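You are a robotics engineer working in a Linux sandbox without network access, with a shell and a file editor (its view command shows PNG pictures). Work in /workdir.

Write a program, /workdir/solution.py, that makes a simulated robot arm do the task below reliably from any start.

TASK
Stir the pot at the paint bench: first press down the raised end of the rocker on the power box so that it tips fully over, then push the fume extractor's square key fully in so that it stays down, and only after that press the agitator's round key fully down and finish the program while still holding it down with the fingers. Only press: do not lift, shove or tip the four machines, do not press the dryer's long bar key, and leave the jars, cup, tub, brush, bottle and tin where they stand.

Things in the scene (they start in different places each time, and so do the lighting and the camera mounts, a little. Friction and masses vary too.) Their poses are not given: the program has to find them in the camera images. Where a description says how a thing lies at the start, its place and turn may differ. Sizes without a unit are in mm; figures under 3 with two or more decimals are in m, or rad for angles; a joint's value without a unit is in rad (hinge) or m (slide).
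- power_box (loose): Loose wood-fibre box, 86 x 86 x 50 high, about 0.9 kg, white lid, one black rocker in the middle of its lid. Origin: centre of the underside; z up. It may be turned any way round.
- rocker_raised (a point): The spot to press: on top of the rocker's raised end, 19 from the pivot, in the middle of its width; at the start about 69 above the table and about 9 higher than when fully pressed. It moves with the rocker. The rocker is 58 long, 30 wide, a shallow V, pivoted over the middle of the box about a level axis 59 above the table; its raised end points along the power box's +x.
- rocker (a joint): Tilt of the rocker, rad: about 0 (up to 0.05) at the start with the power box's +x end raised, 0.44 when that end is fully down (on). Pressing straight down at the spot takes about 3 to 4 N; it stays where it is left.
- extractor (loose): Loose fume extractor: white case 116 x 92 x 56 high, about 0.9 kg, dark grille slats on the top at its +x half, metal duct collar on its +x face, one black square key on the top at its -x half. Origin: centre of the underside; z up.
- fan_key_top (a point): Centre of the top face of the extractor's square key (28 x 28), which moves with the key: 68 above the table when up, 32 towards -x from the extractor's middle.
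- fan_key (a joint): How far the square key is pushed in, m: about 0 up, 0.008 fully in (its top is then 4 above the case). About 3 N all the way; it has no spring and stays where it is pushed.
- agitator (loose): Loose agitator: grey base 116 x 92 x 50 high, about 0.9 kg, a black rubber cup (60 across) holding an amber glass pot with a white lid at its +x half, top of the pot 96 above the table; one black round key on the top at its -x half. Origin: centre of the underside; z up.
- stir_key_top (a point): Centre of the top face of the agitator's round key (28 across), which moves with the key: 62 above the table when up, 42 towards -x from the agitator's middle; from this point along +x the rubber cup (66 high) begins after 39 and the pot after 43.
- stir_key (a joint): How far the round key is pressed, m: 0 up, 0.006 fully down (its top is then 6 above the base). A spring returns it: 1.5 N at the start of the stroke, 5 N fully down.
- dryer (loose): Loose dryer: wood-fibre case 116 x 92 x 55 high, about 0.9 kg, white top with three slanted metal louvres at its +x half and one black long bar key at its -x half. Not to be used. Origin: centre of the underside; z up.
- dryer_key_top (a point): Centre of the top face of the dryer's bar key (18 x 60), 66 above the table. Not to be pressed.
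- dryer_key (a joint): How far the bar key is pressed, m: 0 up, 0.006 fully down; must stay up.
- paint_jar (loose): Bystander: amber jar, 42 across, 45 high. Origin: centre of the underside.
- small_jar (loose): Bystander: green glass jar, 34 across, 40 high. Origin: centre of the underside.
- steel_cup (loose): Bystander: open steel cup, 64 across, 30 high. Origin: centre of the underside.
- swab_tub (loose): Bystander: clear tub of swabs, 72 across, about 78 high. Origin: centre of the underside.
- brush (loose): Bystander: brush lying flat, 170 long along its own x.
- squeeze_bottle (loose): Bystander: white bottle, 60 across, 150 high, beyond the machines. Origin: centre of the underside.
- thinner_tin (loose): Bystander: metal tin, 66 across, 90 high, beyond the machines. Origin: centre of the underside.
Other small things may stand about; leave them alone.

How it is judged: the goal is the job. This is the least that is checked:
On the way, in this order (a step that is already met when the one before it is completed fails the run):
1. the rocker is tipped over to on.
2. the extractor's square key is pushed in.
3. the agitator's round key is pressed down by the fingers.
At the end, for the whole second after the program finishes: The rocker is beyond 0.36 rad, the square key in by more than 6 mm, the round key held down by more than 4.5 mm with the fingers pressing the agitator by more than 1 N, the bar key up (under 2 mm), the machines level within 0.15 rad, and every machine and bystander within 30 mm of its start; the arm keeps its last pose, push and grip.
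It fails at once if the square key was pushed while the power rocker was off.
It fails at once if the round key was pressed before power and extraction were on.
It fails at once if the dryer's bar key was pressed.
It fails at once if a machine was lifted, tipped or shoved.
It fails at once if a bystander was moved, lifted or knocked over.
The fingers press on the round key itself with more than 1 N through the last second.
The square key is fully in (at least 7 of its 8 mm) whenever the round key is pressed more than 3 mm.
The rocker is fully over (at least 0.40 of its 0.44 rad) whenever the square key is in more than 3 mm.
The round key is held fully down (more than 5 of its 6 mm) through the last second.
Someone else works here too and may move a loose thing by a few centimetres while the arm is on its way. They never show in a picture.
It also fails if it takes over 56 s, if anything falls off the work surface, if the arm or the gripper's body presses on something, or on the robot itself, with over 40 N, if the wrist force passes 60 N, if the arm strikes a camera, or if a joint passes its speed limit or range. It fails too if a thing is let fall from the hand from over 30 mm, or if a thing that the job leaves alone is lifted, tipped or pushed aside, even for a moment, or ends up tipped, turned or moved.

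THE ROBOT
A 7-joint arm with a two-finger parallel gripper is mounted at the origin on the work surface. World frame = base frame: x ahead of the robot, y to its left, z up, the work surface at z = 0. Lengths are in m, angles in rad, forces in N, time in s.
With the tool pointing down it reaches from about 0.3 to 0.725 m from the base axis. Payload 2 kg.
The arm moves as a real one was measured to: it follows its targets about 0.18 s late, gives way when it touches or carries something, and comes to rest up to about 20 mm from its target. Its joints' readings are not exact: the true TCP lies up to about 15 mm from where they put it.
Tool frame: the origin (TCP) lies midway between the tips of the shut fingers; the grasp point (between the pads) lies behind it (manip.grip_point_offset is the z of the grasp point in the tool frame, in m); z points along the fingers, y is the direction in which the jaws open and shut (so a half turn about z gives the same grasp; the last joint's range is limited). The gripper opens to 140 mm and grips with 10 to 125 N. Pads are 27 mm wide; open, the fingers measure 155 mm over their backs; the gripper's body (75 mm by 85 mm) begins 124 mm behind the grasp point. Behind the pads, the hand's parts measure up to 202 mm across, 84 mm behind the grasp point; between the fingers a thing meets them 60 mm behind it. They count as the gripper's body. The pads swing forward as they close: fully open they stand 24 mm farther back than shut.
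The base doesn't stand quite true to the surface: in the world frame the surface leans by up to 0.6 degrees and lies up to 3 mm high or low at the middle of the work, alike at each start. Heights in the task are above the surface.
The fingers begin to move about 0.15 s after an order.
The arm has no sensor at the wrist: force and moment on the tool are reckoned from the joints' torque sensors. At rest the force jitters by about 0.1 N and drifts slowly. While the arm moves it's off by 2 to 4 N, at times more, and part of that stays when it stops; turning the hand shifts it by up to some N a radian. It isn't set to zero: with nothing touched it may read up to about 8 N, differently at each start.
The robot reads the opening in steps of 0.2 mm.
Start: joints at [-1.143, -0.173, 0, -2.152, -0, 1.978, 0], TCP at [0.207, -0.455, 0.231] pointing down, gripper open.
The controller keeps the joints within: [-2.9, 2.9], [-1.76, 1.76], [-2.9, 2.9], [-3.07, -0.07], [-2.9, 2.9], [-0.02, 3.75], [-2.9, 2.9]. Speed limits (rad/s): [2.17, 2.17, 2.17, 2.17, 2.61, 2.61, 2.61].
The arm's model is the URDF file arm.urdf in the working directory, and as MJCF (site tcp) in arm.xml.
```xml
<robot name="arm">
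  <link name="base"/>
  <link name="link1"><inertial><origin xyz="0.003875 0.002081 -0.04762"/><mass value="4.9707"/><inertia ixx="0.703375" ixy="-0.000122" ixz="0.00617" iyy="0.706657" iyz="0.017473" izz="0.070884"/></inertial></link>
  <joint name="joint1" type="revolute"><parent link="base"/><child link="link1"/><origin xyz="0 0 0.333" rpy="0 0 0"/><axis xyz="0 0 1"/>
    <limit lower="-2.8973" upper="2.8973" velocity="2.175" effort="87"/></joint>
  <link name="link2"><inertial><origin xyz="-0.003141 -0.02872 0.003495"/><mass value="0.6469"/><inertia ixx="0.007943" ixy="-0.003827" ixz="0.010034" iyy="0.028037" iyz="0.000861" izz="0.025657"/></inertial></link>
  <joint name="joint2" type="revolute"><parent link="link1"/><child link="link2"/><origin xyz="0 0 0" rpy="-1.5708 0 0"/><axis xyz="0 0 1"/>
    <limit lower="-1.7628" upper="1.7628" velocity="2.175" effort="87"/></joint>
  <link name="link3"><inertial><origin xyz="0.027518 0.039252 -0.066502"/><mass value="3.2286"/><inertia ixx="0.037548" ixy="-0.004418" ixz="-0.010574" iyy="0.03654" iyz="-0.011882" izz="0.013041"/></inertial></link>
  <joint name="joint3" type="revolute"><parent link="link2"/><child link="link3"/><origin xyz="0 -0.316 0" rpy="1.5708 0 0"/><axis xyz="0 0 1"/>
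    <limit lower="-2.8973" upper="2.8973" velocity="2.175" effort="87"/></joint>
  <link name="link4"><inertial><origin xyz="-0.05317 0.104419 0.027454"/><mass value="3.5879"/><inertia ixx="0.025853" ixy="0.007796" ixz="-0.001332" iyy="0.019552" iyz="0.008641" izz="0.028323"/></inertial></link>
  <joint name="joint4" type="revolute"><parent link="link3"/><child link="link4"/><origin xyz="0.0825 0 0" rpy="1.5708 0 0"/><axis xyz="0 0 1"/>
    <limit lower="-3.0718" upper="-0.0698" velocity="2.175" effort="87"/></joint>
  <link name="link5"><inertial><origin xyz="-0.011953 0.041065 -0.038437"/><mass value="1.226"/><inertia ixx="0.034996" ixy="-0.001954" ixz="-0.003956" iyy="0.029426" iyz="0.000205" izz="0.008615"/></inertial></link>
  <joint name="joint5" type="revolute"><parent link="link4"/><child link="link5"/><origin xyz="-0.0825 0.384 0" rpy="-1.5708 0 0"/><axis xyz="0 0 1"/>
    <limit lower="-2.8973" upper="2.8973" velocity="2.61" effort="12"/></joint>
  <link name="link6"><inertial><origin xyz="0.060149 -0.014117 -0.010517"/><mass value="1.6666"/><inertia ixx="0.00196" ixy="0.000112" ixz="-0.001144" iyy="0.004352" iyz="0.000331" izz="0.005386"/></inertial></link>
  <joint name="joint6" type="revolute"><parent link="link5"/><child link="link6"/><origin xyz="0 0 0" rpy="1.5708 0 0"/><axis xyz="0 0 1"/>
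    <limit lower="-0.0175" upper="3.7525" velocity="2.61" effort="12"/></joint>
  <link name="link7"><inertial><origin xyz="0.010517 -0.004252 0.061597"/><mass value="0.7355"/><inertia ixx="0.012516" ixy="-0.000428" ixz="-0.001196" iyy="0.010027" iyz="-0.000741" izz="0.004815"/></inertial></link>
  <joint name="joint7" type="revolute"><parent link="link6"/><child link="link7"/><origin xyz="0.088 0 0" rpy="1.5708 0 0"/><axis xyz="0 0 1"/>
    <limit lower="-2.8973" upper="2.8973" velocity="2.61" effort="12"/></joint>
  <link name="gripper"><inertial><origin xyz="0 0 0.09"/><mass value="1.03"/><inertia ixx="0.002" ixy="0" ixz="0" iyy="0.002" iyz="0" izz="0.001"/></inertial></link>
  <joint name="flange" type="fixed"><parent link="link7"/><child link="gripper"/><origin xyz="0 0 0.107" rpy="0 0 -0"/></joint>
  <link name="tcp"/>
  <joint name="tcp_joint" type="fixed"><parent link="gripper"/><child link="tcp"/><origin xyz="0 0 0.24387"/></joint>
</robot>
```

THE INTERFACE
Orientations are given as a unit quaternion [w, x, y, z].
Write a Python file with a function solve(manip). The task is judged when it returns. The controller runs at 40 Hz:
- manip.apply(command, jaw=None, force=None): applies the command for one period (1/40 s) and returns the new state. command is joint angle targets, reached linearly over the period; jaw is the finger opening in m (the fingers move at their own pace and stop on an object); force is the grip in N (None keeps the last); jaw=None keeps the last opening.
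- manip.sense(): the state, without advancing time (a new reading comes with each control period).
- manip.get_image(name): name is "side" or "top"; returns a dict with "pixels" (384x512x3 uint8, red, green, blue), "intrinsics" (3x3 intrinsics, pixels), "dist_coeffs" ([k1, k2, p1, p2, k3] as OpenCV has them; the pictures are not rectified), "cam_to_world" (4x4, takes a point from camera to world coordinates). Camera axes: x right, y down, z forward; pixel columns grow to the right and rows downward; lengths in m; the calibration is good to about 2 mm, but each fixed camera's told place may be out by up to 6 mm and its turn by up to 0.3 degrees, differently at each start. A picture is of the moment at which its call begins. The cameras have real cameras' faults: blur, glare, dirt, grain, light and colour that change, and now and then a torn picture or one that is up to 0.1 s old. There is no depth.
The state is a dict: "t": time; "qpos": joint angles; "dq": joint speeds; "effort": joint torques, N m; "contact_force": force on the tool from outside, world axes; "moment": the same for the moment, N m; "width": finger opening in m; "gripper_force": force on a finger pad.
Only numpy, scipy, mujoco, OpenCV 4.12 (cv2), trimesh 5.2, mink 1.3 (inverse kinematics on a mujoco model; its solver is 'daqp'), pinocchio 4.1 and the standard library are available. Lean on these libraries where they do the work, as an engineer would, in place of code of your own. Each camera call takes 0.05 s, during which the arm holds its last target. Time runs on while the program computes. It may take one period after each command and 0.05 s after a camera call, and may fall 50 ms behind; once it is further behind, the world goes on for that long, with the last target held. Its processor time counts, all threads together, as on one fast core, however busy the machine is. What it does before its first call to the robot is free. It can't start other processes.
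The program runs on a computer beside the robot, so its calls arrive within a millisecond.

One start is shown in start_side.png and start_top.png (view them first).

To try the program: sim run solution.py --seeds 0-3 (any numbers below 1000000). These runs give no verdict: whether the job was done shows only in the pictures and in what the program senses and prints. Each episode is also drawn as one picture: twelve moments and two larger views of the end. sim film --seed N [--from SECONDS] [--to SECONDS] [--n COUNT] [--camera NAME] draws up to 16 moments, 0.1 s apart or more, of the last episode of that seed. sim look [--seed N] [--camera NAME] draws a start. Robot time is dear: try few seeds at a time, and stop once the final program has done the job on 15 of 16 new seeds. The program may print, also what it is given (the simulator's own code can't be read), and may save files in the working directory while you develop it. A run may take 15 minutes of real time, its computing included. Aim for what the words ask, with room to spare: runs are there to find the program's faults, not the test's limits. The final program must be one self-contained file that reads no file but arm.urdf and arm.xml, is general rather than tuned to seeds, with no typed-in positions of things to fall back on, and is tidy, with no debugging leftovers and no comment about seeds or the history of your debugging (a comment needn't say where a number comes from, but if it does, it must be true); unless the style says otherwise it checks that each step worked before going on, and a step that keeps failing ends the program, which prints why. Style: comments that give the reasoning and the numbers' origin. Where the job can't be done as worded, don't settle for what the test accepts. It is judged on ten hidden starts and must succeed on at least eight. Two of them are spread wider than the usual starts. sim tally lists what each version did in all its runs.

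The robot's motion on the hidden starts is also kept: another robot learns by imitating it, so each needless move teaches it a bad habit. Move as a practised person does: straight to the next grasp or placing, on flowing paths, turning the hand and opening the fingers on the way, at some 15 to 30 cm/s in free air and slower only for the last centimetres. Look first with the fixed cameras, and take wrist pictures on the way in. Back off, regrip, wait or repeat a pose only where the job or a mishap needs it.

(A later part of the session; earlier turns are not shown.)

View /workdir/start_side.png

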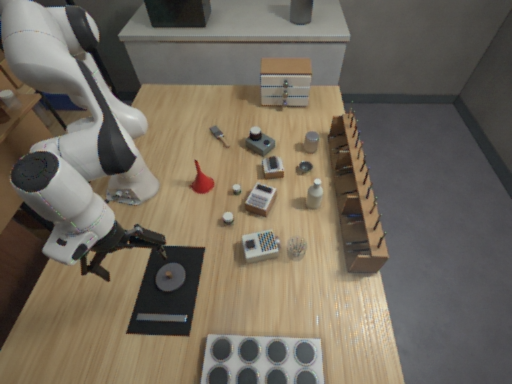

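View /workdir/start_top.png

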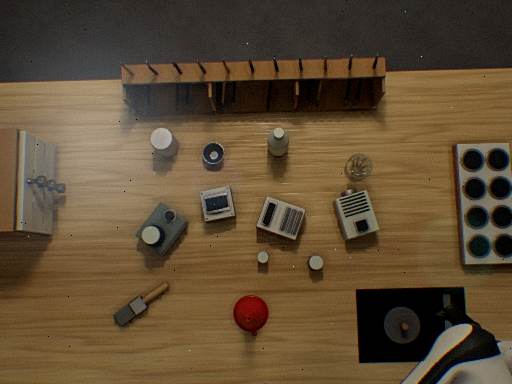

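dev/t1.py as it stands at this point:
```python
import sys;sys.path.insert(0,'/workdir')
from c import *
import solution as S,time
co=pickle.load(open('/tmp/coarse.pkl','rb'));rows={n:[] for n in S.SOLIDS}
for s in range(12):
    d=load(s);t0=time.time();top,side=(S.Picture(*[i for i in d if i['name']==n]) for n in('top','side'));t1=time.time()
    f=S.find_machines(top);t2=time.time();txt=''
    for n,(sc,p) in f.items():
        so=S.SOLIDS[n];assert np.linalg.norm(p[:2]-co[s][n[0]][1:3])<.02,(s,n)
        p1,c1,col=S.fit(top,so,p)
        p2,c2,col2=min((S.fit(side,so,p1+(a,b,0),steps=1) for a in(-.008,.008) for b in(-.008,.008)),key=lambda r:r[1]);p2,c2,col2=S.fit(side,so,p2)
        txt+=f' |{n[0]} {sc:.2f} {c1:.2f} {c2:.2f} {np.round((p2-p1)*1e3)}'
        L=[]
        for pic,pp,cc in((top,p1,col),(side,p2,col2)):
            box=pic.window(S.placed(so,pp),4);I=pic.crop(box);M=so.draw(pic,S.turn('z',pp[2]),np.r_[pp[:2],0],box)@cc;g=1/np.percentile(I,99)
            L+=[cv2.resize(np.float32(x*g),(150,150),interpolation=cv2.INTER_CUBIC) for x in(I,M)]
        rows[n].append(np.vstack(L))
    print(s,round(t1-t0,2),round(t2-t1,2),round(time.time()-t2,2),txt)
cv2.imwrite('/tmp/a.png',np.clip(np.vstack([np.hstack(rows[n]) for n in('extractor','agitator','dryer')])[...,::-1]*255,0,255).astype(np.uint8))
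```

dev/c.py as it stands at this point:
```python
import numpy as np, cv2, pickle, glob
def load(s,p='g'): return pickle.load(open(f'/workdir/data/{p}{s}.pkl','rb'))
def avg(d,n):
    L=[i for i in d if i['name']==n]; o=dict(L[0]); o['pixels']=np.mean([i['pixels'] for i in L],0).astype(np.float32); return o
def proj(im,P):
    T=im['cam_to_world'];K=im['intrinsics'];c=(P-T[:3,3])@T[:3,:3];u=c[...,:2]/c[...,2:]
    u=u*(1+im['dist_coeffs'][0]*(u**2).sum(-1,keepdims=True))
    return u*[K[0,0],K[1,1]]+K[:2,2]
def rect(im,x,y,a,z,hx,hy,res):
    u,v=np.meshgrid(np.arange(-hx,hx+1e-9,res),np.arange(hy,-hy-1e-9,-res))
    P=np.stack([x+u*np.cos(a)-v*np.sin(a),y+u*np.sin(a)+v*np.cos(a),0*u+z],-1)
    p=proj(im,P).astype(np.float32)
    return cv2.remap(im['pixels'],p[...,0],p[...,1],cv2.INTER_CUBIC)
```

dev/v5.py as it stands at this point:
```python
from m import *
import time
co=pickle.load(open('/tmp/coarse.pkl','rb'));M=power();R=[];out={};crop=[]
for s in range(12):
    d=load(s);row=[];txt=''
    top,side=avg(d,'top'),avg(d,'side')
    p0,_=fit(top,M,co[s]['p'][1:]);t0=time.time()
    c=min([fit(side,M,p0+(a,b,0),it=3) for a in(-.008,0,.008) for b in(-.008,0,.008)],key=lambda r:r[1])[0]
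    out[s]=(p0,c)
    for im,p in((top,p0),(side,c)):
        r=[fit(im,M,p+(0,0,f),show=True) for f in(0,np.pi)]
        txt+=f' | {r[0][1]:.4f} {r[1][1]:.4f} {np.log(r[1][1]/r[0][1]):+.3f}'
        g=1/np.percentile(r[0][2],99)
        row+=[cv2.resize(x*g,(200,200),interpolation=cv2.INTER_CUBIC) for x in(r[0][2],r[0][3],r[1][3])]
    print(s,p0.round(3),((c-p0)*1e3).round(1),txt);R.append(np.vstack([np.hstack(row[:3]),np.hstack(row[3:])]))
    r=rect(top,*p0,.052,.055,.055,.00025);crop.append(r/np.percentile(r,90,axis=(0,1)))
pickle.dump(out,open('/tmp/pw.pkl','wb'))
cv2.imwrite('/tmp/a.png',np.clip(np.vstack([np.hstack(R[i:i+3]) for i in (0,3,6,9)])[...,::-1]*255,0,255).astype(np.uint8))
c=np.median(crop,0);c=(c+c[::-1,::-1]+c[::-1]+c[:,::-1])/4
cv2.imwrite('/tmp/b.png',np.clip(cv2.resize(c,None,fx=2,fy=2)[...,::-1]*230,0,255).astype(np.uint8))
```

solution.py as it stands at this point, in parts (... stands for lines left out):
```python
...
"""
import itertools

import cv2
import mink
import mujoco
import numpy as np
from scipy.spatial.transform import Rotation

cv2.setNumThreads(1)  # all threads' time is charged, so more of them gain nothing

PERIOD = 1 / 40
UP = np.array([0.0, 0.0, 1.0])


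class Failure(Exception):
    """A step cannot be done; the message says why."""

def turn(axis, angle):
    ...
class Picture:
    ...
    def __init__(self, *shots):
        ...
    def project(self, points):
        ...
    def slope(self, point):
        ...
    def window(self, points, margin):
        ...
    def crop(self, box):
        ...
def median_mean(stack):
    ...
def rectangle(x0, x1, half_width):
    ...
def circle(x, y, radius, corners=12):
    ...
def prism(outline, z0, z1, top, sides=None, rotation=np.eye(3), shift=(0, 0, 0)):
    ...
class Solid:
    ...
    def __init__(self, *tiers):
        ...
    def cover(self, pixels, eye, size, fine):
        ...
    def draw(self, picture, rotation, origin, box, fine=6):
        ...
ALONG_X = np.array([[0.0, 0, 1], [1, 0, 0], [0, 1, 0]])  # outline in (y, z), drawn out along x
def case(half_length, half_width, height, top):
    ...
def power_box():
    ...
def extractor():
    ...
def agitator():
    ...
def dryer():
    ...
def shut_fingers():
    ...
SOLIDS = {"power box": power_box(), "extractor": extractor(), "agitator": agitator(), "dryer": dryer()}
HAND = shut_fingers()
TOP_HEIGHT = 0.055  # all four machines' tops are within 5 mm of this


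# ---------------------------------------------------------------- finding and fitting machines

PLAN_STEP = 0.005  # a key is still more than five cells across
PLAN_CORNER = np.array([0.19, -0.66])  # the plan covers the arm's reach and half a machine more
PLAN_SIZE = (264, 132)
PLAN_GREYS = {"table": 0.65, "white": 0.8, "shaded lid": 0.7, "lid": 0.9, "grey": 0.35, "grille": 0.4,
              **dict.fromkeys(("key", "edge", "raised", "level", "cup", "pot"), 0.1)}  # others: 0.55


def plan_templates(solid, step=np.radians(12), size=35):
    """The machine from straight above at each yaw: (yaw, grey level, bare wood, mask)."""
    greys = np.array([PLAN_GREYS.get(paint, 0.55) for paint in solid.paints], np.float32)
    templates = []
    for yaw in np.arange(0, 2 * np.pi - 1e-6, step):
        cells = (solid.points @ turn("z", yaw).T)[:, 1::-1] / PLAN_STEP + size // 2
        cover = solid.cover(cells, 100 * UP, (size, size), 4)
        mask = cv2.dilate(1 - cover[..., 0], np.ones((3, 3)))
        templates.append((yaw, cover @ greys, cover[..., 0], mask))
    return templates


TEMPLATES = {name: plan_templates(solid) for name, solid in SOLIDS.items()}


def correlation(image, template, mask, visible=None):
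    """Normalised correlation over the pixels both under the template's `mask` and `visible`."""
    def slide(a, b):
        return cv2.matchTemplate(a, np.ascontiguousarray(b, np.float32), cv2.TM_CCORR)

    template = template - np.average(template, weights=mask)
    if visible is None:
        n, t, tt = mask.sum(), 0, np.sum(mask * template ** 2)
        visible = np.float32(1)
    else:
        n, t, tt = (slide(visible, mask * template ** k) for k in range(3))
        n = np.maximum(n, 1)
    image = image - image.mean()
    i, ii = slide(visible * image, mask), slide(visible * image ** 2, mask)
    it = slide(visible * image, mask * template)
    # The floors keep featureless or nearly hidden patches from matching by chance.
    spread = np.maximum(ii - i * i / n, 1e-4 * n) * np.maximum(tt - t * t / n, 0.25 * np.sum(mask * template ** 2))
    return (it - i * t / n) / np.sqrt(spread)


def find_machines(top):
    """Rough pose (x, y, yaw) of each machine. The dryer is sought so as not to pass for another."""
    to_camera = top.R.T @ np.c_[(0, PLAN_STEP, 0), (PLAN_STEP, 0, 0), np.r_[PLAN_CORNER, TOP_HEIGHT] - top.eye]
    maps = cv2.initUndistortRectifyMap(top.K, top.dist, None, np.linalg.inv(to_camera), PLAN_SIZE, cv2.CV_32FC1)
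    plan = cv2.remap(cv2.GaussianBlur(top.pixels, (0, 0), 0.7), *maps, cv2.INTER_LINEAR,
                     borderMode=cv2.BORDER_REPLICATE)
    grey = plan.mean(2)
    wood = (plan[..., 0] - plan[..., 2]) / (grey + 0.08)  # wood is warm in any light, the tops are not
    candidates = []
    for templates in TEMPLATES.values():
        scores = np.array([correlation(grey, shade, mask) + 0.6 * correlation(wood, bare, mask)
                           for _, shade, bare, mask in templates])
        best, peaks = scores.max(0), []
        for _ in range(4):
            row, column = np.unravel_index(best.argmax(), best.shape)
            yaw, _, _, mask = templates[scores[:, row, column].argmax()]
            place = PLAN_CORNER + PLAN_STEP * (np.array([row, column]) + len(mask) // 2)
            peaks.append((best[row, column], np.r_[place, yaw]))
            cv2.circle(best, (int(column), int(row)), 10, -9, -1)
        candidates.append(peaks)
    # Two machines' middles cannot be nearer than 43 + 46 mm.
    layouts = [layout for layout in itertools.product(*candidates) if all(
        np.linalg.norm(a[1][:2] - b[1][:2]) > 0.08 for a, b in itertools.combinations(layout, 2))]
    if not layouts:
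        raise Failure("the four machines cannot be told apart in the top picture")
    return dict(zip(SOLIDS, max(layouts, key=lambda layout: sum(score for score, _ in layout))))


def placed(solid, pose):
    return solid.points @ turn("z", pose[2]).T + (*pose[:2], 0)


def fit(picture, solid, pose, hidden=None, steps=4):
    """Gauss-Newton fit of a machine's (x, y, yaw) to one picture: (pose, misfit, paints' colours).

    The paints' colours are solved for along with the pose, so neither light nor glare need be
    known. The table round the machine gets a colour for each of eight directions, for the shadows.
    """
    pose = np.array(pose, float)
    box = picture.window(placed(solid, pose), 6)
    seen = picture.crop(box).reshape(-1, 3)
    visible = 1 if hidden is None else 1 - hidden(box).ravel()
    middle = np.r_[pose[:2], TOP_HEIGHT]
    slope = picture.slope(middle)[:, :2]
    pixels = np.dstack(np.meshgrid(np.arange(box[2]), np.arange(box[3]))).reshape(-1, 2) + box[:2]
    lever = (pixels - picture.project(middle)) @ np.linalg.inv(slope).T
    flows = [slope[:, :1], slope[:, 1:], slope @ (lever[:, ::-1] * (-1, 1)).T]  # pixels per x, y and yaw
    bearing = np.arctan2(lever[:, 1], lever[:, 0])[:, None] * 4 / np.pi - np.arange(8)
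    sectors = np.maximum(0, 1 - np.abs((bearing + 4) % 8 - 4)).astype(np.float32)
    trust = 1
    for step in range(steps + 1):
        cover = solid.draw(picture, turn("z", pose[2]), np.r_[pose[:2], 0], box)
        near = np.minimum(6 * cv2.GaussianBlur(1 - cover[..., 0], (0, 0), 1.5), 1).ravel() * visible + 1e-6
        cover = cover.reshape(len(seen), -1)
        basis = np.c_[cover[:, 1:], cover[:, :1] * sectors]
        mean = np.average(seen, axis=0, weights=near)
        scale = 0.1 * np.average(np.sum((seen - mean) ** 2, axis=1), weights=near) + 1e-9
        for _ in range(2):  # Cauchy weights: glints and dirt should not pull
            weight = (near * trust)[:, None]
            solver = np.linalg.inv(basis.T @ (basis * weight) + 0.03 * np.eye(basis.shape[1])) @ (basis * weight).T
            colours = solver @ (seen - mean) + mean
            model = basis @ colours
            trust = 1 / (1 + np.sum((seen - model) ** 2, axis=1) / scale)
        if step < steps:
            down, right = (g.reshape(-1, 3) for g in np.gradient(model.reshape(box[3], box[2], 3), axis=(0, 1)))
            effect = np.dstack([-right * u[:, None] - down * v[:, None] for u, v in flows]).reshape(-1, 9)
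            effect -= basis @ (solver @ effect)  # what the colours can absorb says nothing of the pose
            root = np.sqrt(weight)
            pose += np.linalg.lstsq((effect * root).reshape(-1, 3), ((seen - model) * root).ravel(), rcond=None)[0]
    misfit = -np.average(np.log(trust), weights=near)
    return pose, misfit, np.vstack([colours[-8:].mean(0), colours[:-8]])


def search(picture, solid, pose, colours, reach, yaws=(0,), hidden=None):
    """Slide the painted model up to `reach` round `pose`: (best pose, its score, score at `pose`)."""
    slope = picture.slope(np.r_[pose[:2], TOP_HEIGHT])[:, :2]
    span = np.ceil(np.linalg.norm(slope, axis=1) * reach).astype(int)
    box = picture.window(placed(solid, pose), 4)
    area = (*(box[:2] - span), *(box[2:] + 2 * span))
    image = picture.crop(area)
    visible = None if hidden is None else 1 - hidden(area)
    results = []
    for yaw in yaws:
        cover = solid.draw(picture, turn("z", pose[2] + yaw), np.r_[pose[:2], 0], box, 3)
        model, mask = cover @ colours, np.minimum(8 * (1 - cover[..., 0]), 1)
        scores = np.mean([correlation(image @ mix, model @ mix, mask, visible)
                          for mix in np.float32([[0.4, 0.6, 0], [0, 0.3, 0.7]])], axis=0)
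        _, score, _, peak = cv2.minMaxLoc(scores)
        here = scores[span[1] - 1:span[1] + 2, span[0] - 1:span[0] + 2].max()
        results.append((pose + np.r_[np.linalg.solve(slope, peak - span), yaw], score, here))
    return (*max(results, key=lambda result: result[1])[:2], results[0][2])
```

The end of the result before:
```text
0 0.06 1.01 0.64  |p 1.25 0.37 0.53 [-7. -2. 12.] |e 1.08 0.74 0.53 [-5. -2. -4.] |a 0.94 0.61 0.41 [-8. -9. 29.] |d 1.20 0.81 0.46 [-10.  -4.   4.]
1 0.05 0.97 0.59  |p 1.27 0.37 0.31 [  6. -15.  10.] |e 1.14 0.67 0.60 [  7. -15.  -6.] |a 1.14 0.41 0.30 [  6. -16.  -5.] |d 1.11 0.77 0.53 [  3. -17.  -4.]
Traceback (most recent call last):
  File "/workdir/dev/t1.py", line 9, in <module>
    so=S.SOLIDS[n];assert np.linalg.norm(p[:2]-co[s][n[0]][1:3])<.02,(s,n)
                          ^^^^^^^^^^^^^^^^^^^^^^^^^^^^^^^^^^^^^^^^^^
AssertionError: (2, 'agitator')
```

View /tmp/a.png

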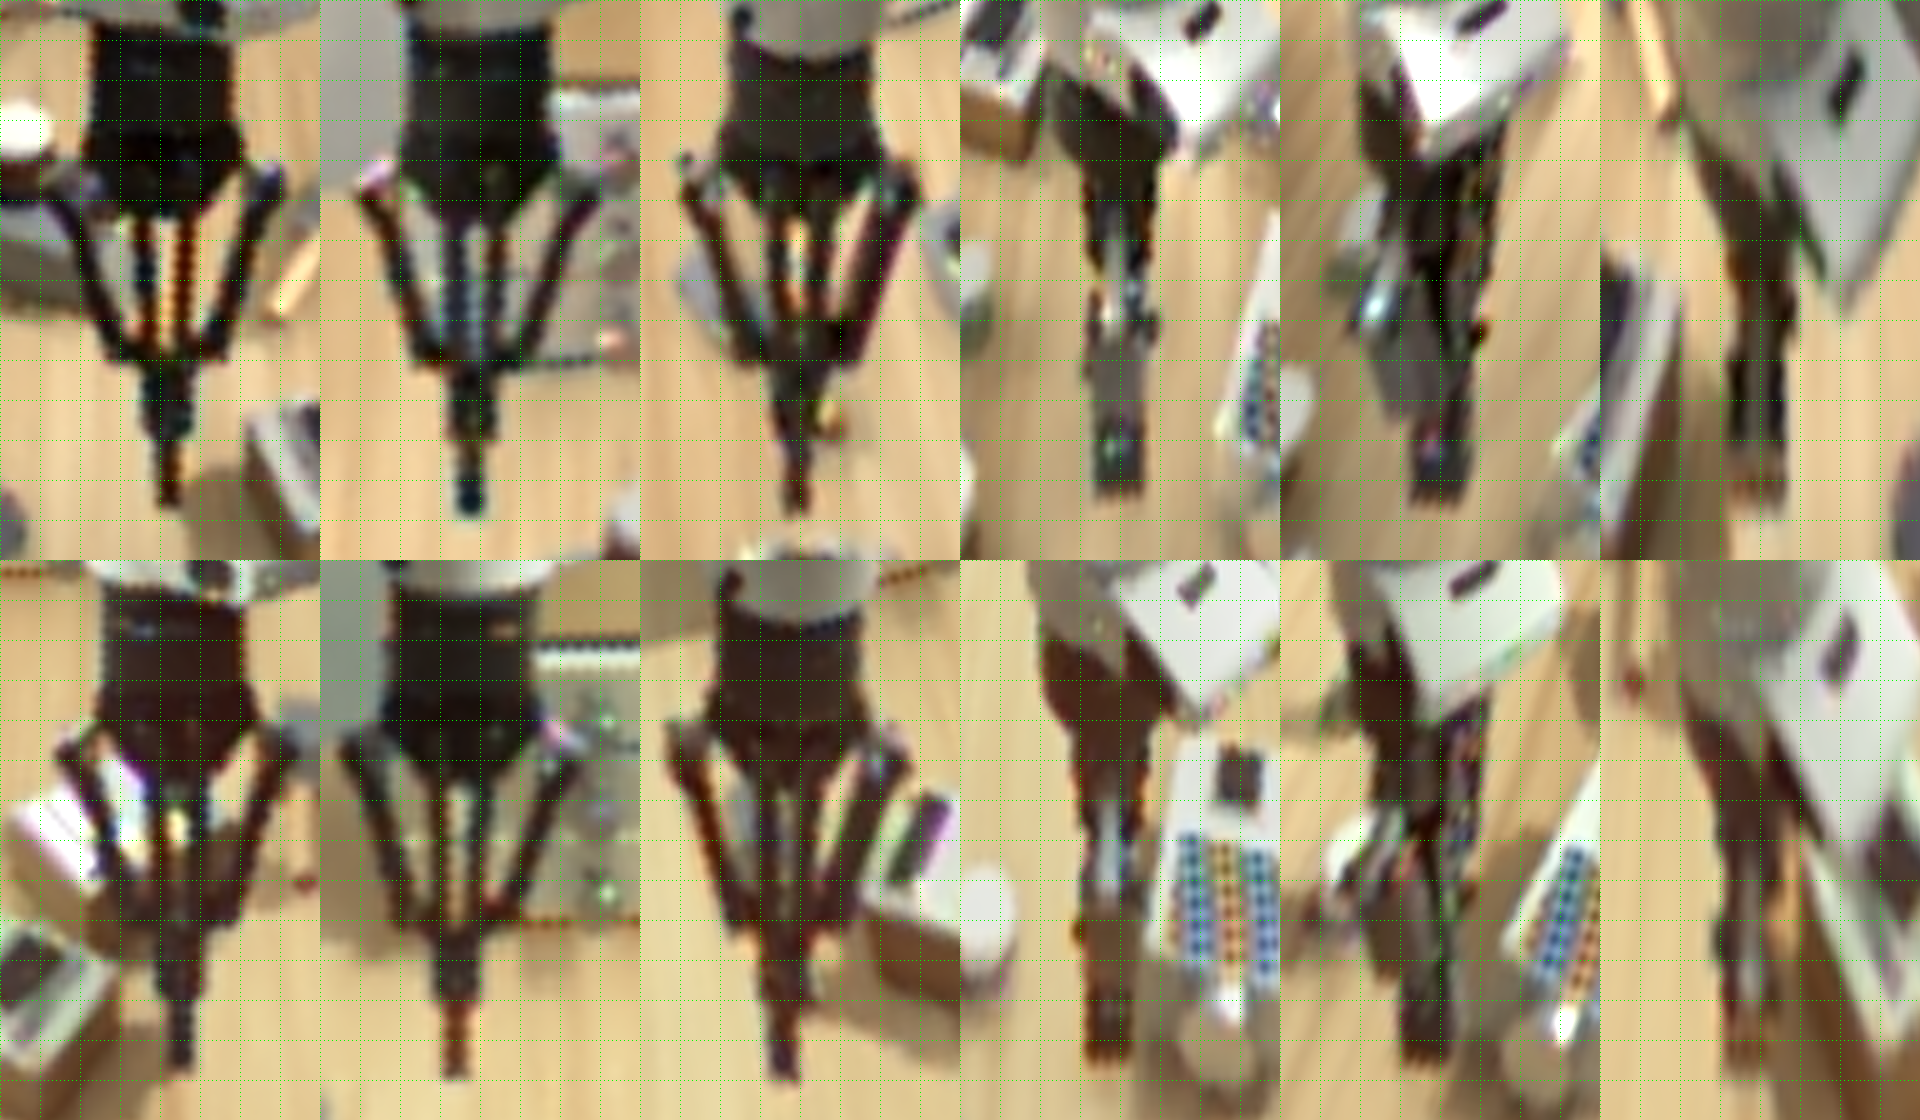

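```bash
cd /workdir; cat > /tmp/ed.py <<'E'
s=open('solution.py').read()
a=s.index('PLAN_STEP = ');b=s.index('def placed(')
s=s[:a]+'''PLAN_STEP = 0.005  # a key is still more than five cells across
PLAN_CORNER = np.array([0.2, -0.64])  # the plan covers the arm's reach and half a machine more
PLAN_SHAPE = (128, 256)
PLAN_YAWS = np.radians(np.arange(0, 360, 12))
TEMPLATE_SIZE = 35
GREYS = {"table": 0.65, "white": 0.8, "shaded lid": 0.7, "lid": 0.95, "grey": 0.35, "grille": 0.4,
         **dict.fromkeys(("key", "edge", "raised", "level", "cup", "pot"), 0.1)}  # other paints: 0.55
WOOD_WEIGHT = 0.6  # colour is noisier than brightness


def grey_and_wood(pixels):
    """Brightness and warmth. Wood is warm in any light; the machines' tops are not."""
    grey = pixels.mean(2)
    return grey, (pixels[..., 0] - pixels[..., 2]) / (grey + 0.08)


def expected_look(solid, cover):
    """(grey, wood, mask) of a drawn machine with a narrow rim of table."""
    greys = np.array([GREYS.get(paint, 0.55) for paint in solid.paints], np.float32)
    return cover @ greys, cover[..., 0], cv2.dilate(1 - cover[..., 0], np.ones((3, 3)))


def standardised(image, mask):
    image = image - np.average(image, weights=mask)
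    return image / np.sqrt(np.sum(mask * image ** 2) + 1e-9)


def plan_spectra(solid):
    """Spectra of the machine's grey, wood and mask from straight above, at each yaw."""
    layers = []
    for yaw in PLAN_YAWS:
        cells = (solid.points @ turn("z", yaw).T)[:, 1::-1] / PLAN_STEP + TEMPLATE_SIZE // 2
        grey, wood, mask = expected_look(solid, solid.cover(cells, 100 * UP, (TEMPLATE_SIZE,) * 2, 4))
        layers.append([mask * standardised(grey, mask), mask * standardised(wood, mask), mask / mask.sum() ** 0.5])
    return fft.rfft2(np.float32(layers), PLAN_SHAPE).conj()


SPECTRA = {name: plan_spectra(solid) for name, solid in SOLIDS.items()}  # free before the first call


def plan_peaks(spectra, channels):
    """Poses (x, y, yaw) at which one machine's normalised correlation with the plan peaks."""
    scores = []
    for *templates, mask in spectra:
        score = 0
        for template, (values, squares, floor), weight in zip(templates, channels, (1, WOOD_WEIGHT)):
            product, total, energy = fft.irfft2([values * template, values * mask, squares * mask], PLAN_SHAPE)
            area = mask[0, 0].real ** 2
            score += weight * product / np.sqrt(np.maximum(energy * area ** 0.5 - total ** 2, floor * area))
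        scores.append(score[:1 - TEMPLATE_SIZE, :1 - TEMPLATE_SIZE])
    scores = np.array(scores)
    best, peaks = scores.max(0), []
    while len(peaks) < 4 and best.max() > scores.max() - 0.25:
        row, column = np.unravel_index(best.argmax(), best.shape)
        place = PLAN_CORNER + PLAN_STEP * (np.array([row, column]) + TEMPLATE_SIZE // 2)
        peaks.append(np.r_[place, PLAN_YAWS[scores[:, row, column].argmax()]])
        cv2.circle(best, (int(column), int(row)), 8, -9, -1)
    return peaks


def likeness(top, solid, pose):
    """The plan's score again, but in true perspective, which the agitator's tall pot needs."""
    box = top.window(placed(solid, pose), 4)
    *expected, mask = expected_look(solid, solid.draw(top, turn("z", pose[2]), np.r_[pose[:2], 0], box, 3))
    mask = cv2.dilate(mask, np.ones((3, 3)))
    return sum(weight * np.sum(mask * standardised(a, mask) * standardised(b, mask))
               for a, b, weight in zip(expected, grey_and_wood(top.crop(box)), (1, WOOD_WEIGHT)))


def find_machines(top):
    """Each machine's pose in the top picture. The dryer is sought so as not to pass for another."""
    to_camera = top.R.T @ np.c_[(0, PLAN_STEP, 0), (PLAN_STEP, 0, 0), np.r_[PLAN_CORNER, TOP_HEIGHT] - top.eye]
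    maps = cv2.initUndistortRectifyMap(top.K, top.dist, None, np.linalg.inv(to_camera), PLAN_SHAPE[::-1], cv2.CV_32FC1)
    plan = cv2.remap(cv2.GaussianBlur(top.pixels, (0, 0), 0.7), *maps, cv2.INTER_LINEAR,
                     borderMode=cv2.BORDER_REPLICATE)
    # The floor under the variance keeps featureless patches from matching by chance.
    channels = [(fft.rfft2(c), fft.rfft2(c * c), 0.02 * c.var()) for c in grey_and_wood(plan)]
    candidates = []
    for name, solid in SOLIDS.items():
        poses = [fit(top, solid, pose, steps=3, fine=3)[0] for pose in plan_peaks(SPECTRA[name], channels)]
        candidates.append([(likeness(top, solid, pose), pose) for pose in poses])
    if DEBUG: print([[round(float(c[0]),2) for c in k] for k in candidates])
    # Two machines' middles cannot be nearer than 43 + 46 mm.
    layouts = [layout for layout in itertools.product(*candidates) if all(
        np.linalg.norm(a[1][:2] - b[1][:2]) > 0.08 for a, b in itertools.combinations(layout, 2))]
    if not layouts:
        raise Failure("the four machines cannot be told apart in the top picture")
    return dict(zip(SOLIDS, max(layouts, key=lambda layout: sum(score for score, _ in layout))))


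'''+s[b:]
a=s.index('def search(')
s=s[:a]+'''def correlation(image, template, mask, visible):
    """Normalised correlation over the pixels both under the template's `mask` and `visible`."""
    def slide(a, b):
        return cv2.matchTemplate(np.float32(a), np.float32(b), cv2.TM_CCORR)

    template, image = standardised(template, mask), image - image.mean()
    n, t, tt = (slide(visible, mask * template ** k) for k in range(3))
    i, ii = (slide(visible * image ** k, mask) for k in (1, 2))
    it, n = slide(visible * image, mask * template), np.maximum(n, 1)
    # The floors keep featureless or nearly hidden patches from matching by chance.
    return (it - i * t / n) / np.sqrt(np.maximum(ii - i * i / n, 1e-4 * n) * np.maximum(tt - t * t / n, 0.25))


'''+s[a:]
s=s.replace("visible = None if hidden is None else 1 - hidden(area)","visible = np.ones(image.shape[:2]) if hidden is None else 1 - hidden(area)")
s=s.replace("hidden=None, steps=4):","hidden=None, steps=4, fine=6):").replace("np.r_[pose[:2], 0], box)\n        near","np.r_[pose[:2], 0], box, fine)\n        near")
s=s.replace("from scipy.spatial","from scipy import fft\nfrom scipy.spatial").replace("PERIOD = 1 / 40","DEBUG = False\nPERIOD = 1 / 40")
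open('solution.py','w').write(s)
E
python /tmp/ed.py; sed -i 's/^co=pickle/S.DEBUG=True;co=pickle/' dev/t1.py; python dev/t1.py
```

View /tmp/a.png

```text
[[1.28], [1.16, 0.9], [1.14], [1.18]]
0 0.03 0.4 0.66  |p 1.28 0.37 0.53 [-7. -2. 13.] |e 1.16 0.74 0.53 [-6. -2. -7.] |a 1.14 0.50 0.41 [-6. -5. 26.] |d 1.18 0.80 0.46 [-10.  -5.  -3.]
[[1.26], [1.24], [1.3], [1.21]]
1 0.04 0.4 0.56  |p 1.26 0.37 0.30 [  6. -15.  11.] |e 1.24 0.66 0.60 [  7. -15.  -6.] |a 1.30 0.39 0.30 [  7. -16.  17.] |d 1.21 0.76 0.53 [  3. -17.   8.]
[[1.31], [1.24], [0.74, 0.67, 0.71, 0.76], [1.04, 0.95]]
2 0.02 0.5 0.52  |p 1.31 0.42 0.21 [  1.   2. -14.] |e 1.24 0.66 0.46 [-1.  1. -1.] |a 0.76 0.75 0.34 [  -3.   -9. -120.] |d 1.04 0.90 0.68 [4. 3. 2.]
[[1.04], [1.09, 0.95], [1.05, 0.79], [1.2, 0.88]]
3 0.04 0.49 0.47  |p 1.04 0.37 0.27 [ 1. -1.  4.] |e 1.09 0.78 0.45 [ 3.  0. -0.] |a 1.05 0.44 0.33 [  2.  -4. -34.] |d 1.20 0.76 0.45 [-0.  4. 15.]
[[1.02, 0.91, 0.89, 0.72], [1.28], [1.36], [1.24, 0.97]]
4 0.02 0.53 0.5  |p 1.02 0.28 0.34 [ 4. -6.  4.] |e 1.28 0.81 0.62 [ 1.  4. 18.] |a 1.36 0.40 0.19 [-0. -1.  1.] |d 1.24 0.87 0.47 [1. 1. 3.]
[[1.08, 0.86], [1.23], [1.32], [1.22]]
5 0.04 0.51 0.57  |p 1.08 0.52 0.30 [-1.  0. 31.] |e 1.23 0.76 0.61 [ 2.  1. 17.] |a 1.32 0.36 0.46 [ 2. -4. 16.] |d 1.22 0.61 0.32 [-2. -5. 12.]
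[[1.33], [1.29], [1.08, 0.69], [1.18]]
6 0.02 0.48 0.47  |p 1.33 0.38 0.33 [6. 4. 3.] |e 1.29 0.72 0.51 [4. 8. 4.] |a 1.08 0.45 0.27 [ 7.  4. 27.] |d 1.18 0.66 0.40 [5. 5. 4.]
[[1.11], [1.14], [1.26], [0.99, 0.85]]
7 0.02 0.47 0.71  |p 1.11 0.27 0.42 [-3.  2.  3.] |e 1.14 0.70 0.61 [-4.  4.  1.] |a 1.26 0.48 0.35 [ -2.   0. -42.] |d 0.99 0.64 0.27 [-3.  4.  8.]
[[1.35], [1.21], [1.25], [1.03, 0.98]]
8 0.02 0.45 0.53  |p 1.35 0.39 0.38 [ -1. -10.  -9.] |e 1.21 0.84 0.79 [-3. -3.  4.] |a 1.25 0.49 0.25 [ -2. -10.  70.] |d 1.03 0.85 0.59 [-2. -4.  8.]
[[1.26], [1.33], [1.0, 0.68], [1.25]]
9 0.04 0.45 0.68  |p 1.26 0.33 0.23 [-8. -2.  6.] |e 1.33 0.62 0.45 [-12.   1.  37.] |a 1.00 0.59 0.35 [-15.  -2. -37.] |d 1.25 0.66 0.39 [-14.  -4.  24.]
[[1.36], [1.25], [1.2], [1.14, 0.93]]
10 0.02 0.37 0.57  |p 1.36 0.30 0.18 [-1.  5.  5.] |e 1.25 0.63 0.57 [-3. 10. -0.] |a 1.20 0.42 0.30 [-0.  4. 33.] |d 1.14 0.71 0.44 [-6. 10. 44.]
[[1.41], [1.09, 0.94], [1.16, 0.64], [1.26]]
11 0.02 0.38 0.41  |p 1.41 0.23 0.30 [ 7.  0. 18.] |e 1.09 0.73 0.60 [ 7. -3. 46.] |a 1.16 0.65 0.37 [ 7.  2. 61.] |d 1.26 0.70 0.50 [ 9. -0. 19.]
```

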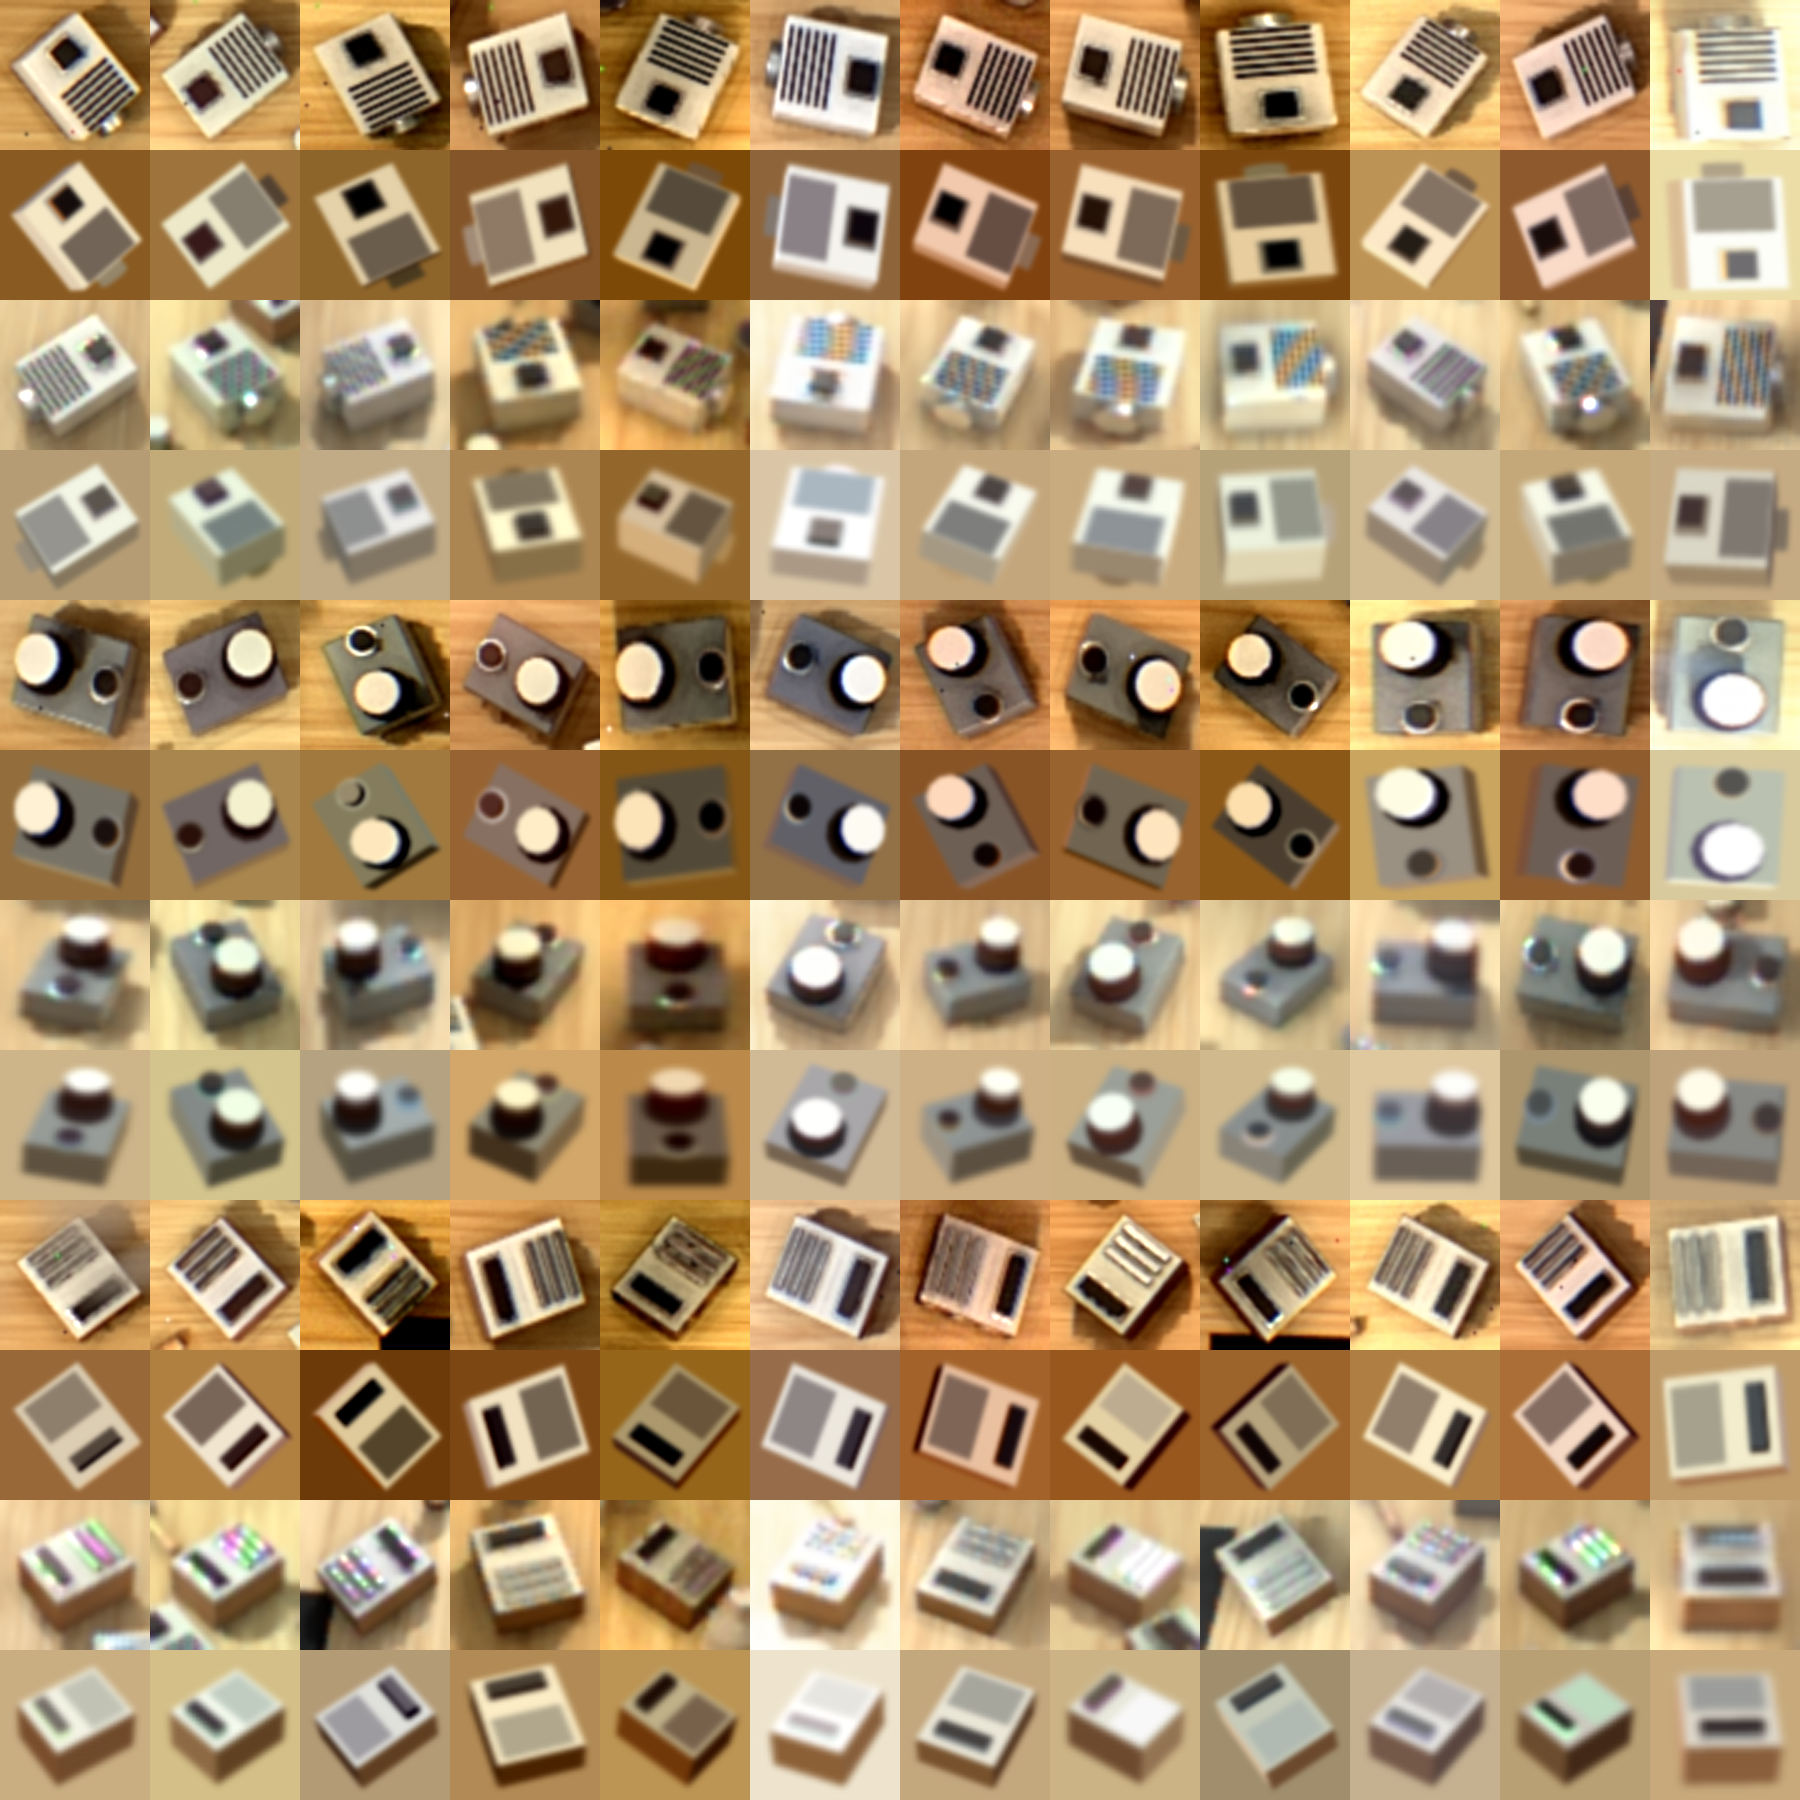

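```bash
cd /workdir; cat > /tmp/ed.py <<'E'
s=open('solution.py').read()
a=s.index('def plan_spectra');b=s.index('def likeness(')
s=s[:a]+'''def plan_templates(solid, yaws, slants):
    """(yaw, spectra of grey, wood and mask) from above, the line of sight slanting along y."""
    templates = []
    for yaw, slant in itertools.product(yaws, slants):
        sight = np.array([0, slant, 1])
        points = solid.points @ turn("z", yaw).T
        cells = (points - np.outer(points[:, 2] - TOP_HEIGHT, sight))[:, 1::-1] / PLAN_STEP + TEMPLATE_SIZE // 2
        cover = solid.cover(cells, 100 * sight @ turn("z", yaw), (TEMPLATE_SIZE,) * 2, 4)
        grey, wood, mask = expected_look(solid, cover)
        layers = [mask * standardised(grey, mask), mask * standardised(wood, mask), mask]
        templates.append((yaw, fft.rfft2(np.float32(layers), PLAN_SHAPE).conj()))
    return templates


# Made at import, which costs no robot time. At this scale the power box looks the same after a
# half turn. The agitator's lid is so high that it shifts by 10 mm towards the picture's edges.
TEMPLATES = {name: plan_templates(solid, PLAN_YAWS[:15] if name == "power box" else PLAN_YAWS,
                                  (-0.24, 0, 0.24) if name == "agitator" else (0,))
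             for name, solid in SOLIDS.items()}


def plan_peaks(templates, channels):
    """Poses (x, y, yaw) at which one machine's normalised correlation with the plan peaks."""
    scores = []
    for _, (*layers, mask) in templates:
        score, area = 0, mask[0, 0].real
        for layer, (values, squares, floor), weight in zip(layers, channels, (1, WOOD_WEIGHT)):
            product, total, energy = fft.irfft2([values * layer, values * mask, squares * mask], PLAN_SHAPE)
            score += weight * product / np.sqrt(np.maximum(energy - total ** 2 / area, floor * area))
        scores.append(score[:1 - TEMPLATE_SIZE, :1 - TEMPLATE_SIZE])
    scores = np.array(scores)
    best, peaks, good = scores.max(0), [], scores.max() - 0.2
    while len(peaks) < 4 and best.max() > good:
        row, column = np.unravel_index(best.argmax(), best.shape)
        place = PLAN_CORNER + PLAN_STEP * (np.array([row, column]) + TEMPLATE_SIZE // 2)
        peaks.append(np.r_[place, templates[scores[:, row, column].argmax()][0]])
        cv2.circle(best, (int(column), int(row)), 6, -9, -1)
    return peaks


'''+s[b:]
s=s.replace("SPECTRA[name]","TEMPLATES[name]")
s=s.replace("""    return grey, (pixels[..., 0] - pixels[..., 2]) / (grey + 0.08)""","""    return grey, (pixels[..., 0] - pixels[..., 2]) / (grey + 0.25)""")
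open('solution.py','w').write(s)
E
python /tmp/ed.py; python dev/t1.py | cut -c1-150
cat > dev/t2.py <<'E'
import sys;sys.path.insert(0,'/workdir')
from c import *
import solution as S
R=[]
for s in (2,9,11,3,0,6):
    d=load(s);top=S.Picture(*[i for i in d if i['name']=='top']);g,w=S.grey_and_wood(cv2.GaussianBlur(top.pixels,(0,0),.7)[110:300,80:460])
    R.append(np.vstack([g/np.median(g)*140,w/np.median(w)*140]))
cv2.imwrite('/tmp/b.png',np.clip(np.vstack([np.hstack(R[:3]),np.hstack(R[3:])]),0,255).astype(np.uint8))
E
python dev/t2.py
```

View /tmp/b.png

```text
[[1.35], [1.17, 0.91], [1.25], [1.2]]
0 0.08 0.54 0.44  |p 1.35 0.36 0.46 [-6. -1. -5.] |e 1.17 0.74 0.53 [-6. -2. -7.] |a 1.25 0.50 0.41 [-6. -5. 26.] |d 1.20 0.80 0.46 [-10.  -5.  -3.]
[[1.28], [1.26], [1.36], [1.26]]
1 0.03 0.48 0.65  |p 1.28 0.37 0.30 [  6. -15.  11.] |e 1.26 0.66 0.60 [  7. -15.  -6.] |a 1.36 0.39 0.30 [  7. -16.  17.] |d 1.26 0.76 0.53 [  3. -17
[[1.36], [1.24], [1.02, 0.96], [1.03, 0.93]]
2 0.05 0.71 0.39  |p 1.36 0.42 0.21 [  1.   2. -14.] |e 1.24 0.66 0.46 [-1.  1. -1.] |a 1.02 0.56 0.32 [ -2.   0. -10.] |d 1.03 0.90 0.68 [4. 3. 2.]
[[1.17], [1.14], [1.11, 0.85], [1.23]]
3 0.02 0.53 0.48  |p 1.17 0.37 0.27 [ 1. -1.  4.] |e 1.14 0.78 0.45 [ 3.  0. -0.] |a 1.11 0.43 0.33 [  2.  -4. -32.] |d 1.23 0.76 0.45 [-0.  4. 15.]
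[[1.17, 0.95, 0.9], [1.27], [1.36], [1.26]]
4 0.02 0.57 0.51  |p 1.17 0.28 0.34 [ 4. -6.  4.] |e 1.27 0.81 0.62 [ 1.  4. 18.] |a 1.36 0.40 0.19 [-0. -1. -0.] |d 1.26 0.87 0.47 [1. 1. 3.]
[[1.09, 0.85], [1.24], [1.32], [1.23]]
5 0.02 0.37 0.53  |p 1.09 0.52 0.30 [-1.  0. 31.] |e 1.24 0.76 0.61 [ 2.  1. 17.] |a 1.32 0.36 0.46 [ 3. -4. 13.] |d 1.23 0.61 0.32 [-2. -5. 12.]
[[1.33], [1.28], [1.28, 0.8], [1.22]]
6 0.01 0.43 0.41  |p 1.33 0.38 0.33 [6. 4. 3.] |e 1.28 0.72 0.51 [4. 8. 4.] |a 1.28 0.41 0.27 [ 8.  5. 32.] |d 1.22 0.66 0.40 [5. 5. 4.]
[[1.24], [1.2], [1.29], [1.08, 0.9]]
7 0.01 0.5 0.62  |p 1.24 0.27 0.42 [-3.  2.  3.] |e 1.20 0.70 0.61 [-4.  4.  1.] |a 1.29 0.48 0.35 [ -2.   0. -42.] |d 1.08 0.64 0.27 [-3.  4.  8.]
[[1.34], [1.19], [1.39], [1.06, 0.95]]
8 0.01 0.63 0.52  |p 1.34 0.39 0.38 [ -1. -10.  -9.] |e 1.19 0.84 0.79 [-3. -3.  4.] |a 1.39 0.47 0.25 [-1. -8. 66.] |d 1.06 0.85 0.59 [-2. -4.  8.]
[[1.31], [1.33], [1.16, 0.89], [1.28]]
9 0.02 0.53 0.61  |p 1.31 0.33 0.23 [-8. -2.  6.] |e 1.33 0.61 0.45 [-12.   2.  37.] |a 1.16 0.51 0.33 [-13.   0.   3.] |d 1.28 0.66 0.39 [-14.  -4.  
[[1.39], [1.28], [1.24], [1.19, 0.95]]
10 0.03 0.43 0.38  |p 1.39 0.30 0.18 [-1.  5.  5.] |e 1.28 0.63 0.57 [-3. 10. -0.] |a 1.24 0.43 0.31 [-0.  3. 60.] |d 1.19 0.71 0.44 [-6. 10. 44.]
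[[1.42], [1.1], [1.15], [1.27]]
11 0.01 0.34 0.41  |p 1.42 0.23 0.30 [ 7.  0. 18.] |e 1.10 0.73 0.60 [ 7. -3. 46.] |a 1.15 0.65 0.37 [ 7.  2. 63.] |d 1.27 0.70 0.50 [ 9. -0. 19.]
```

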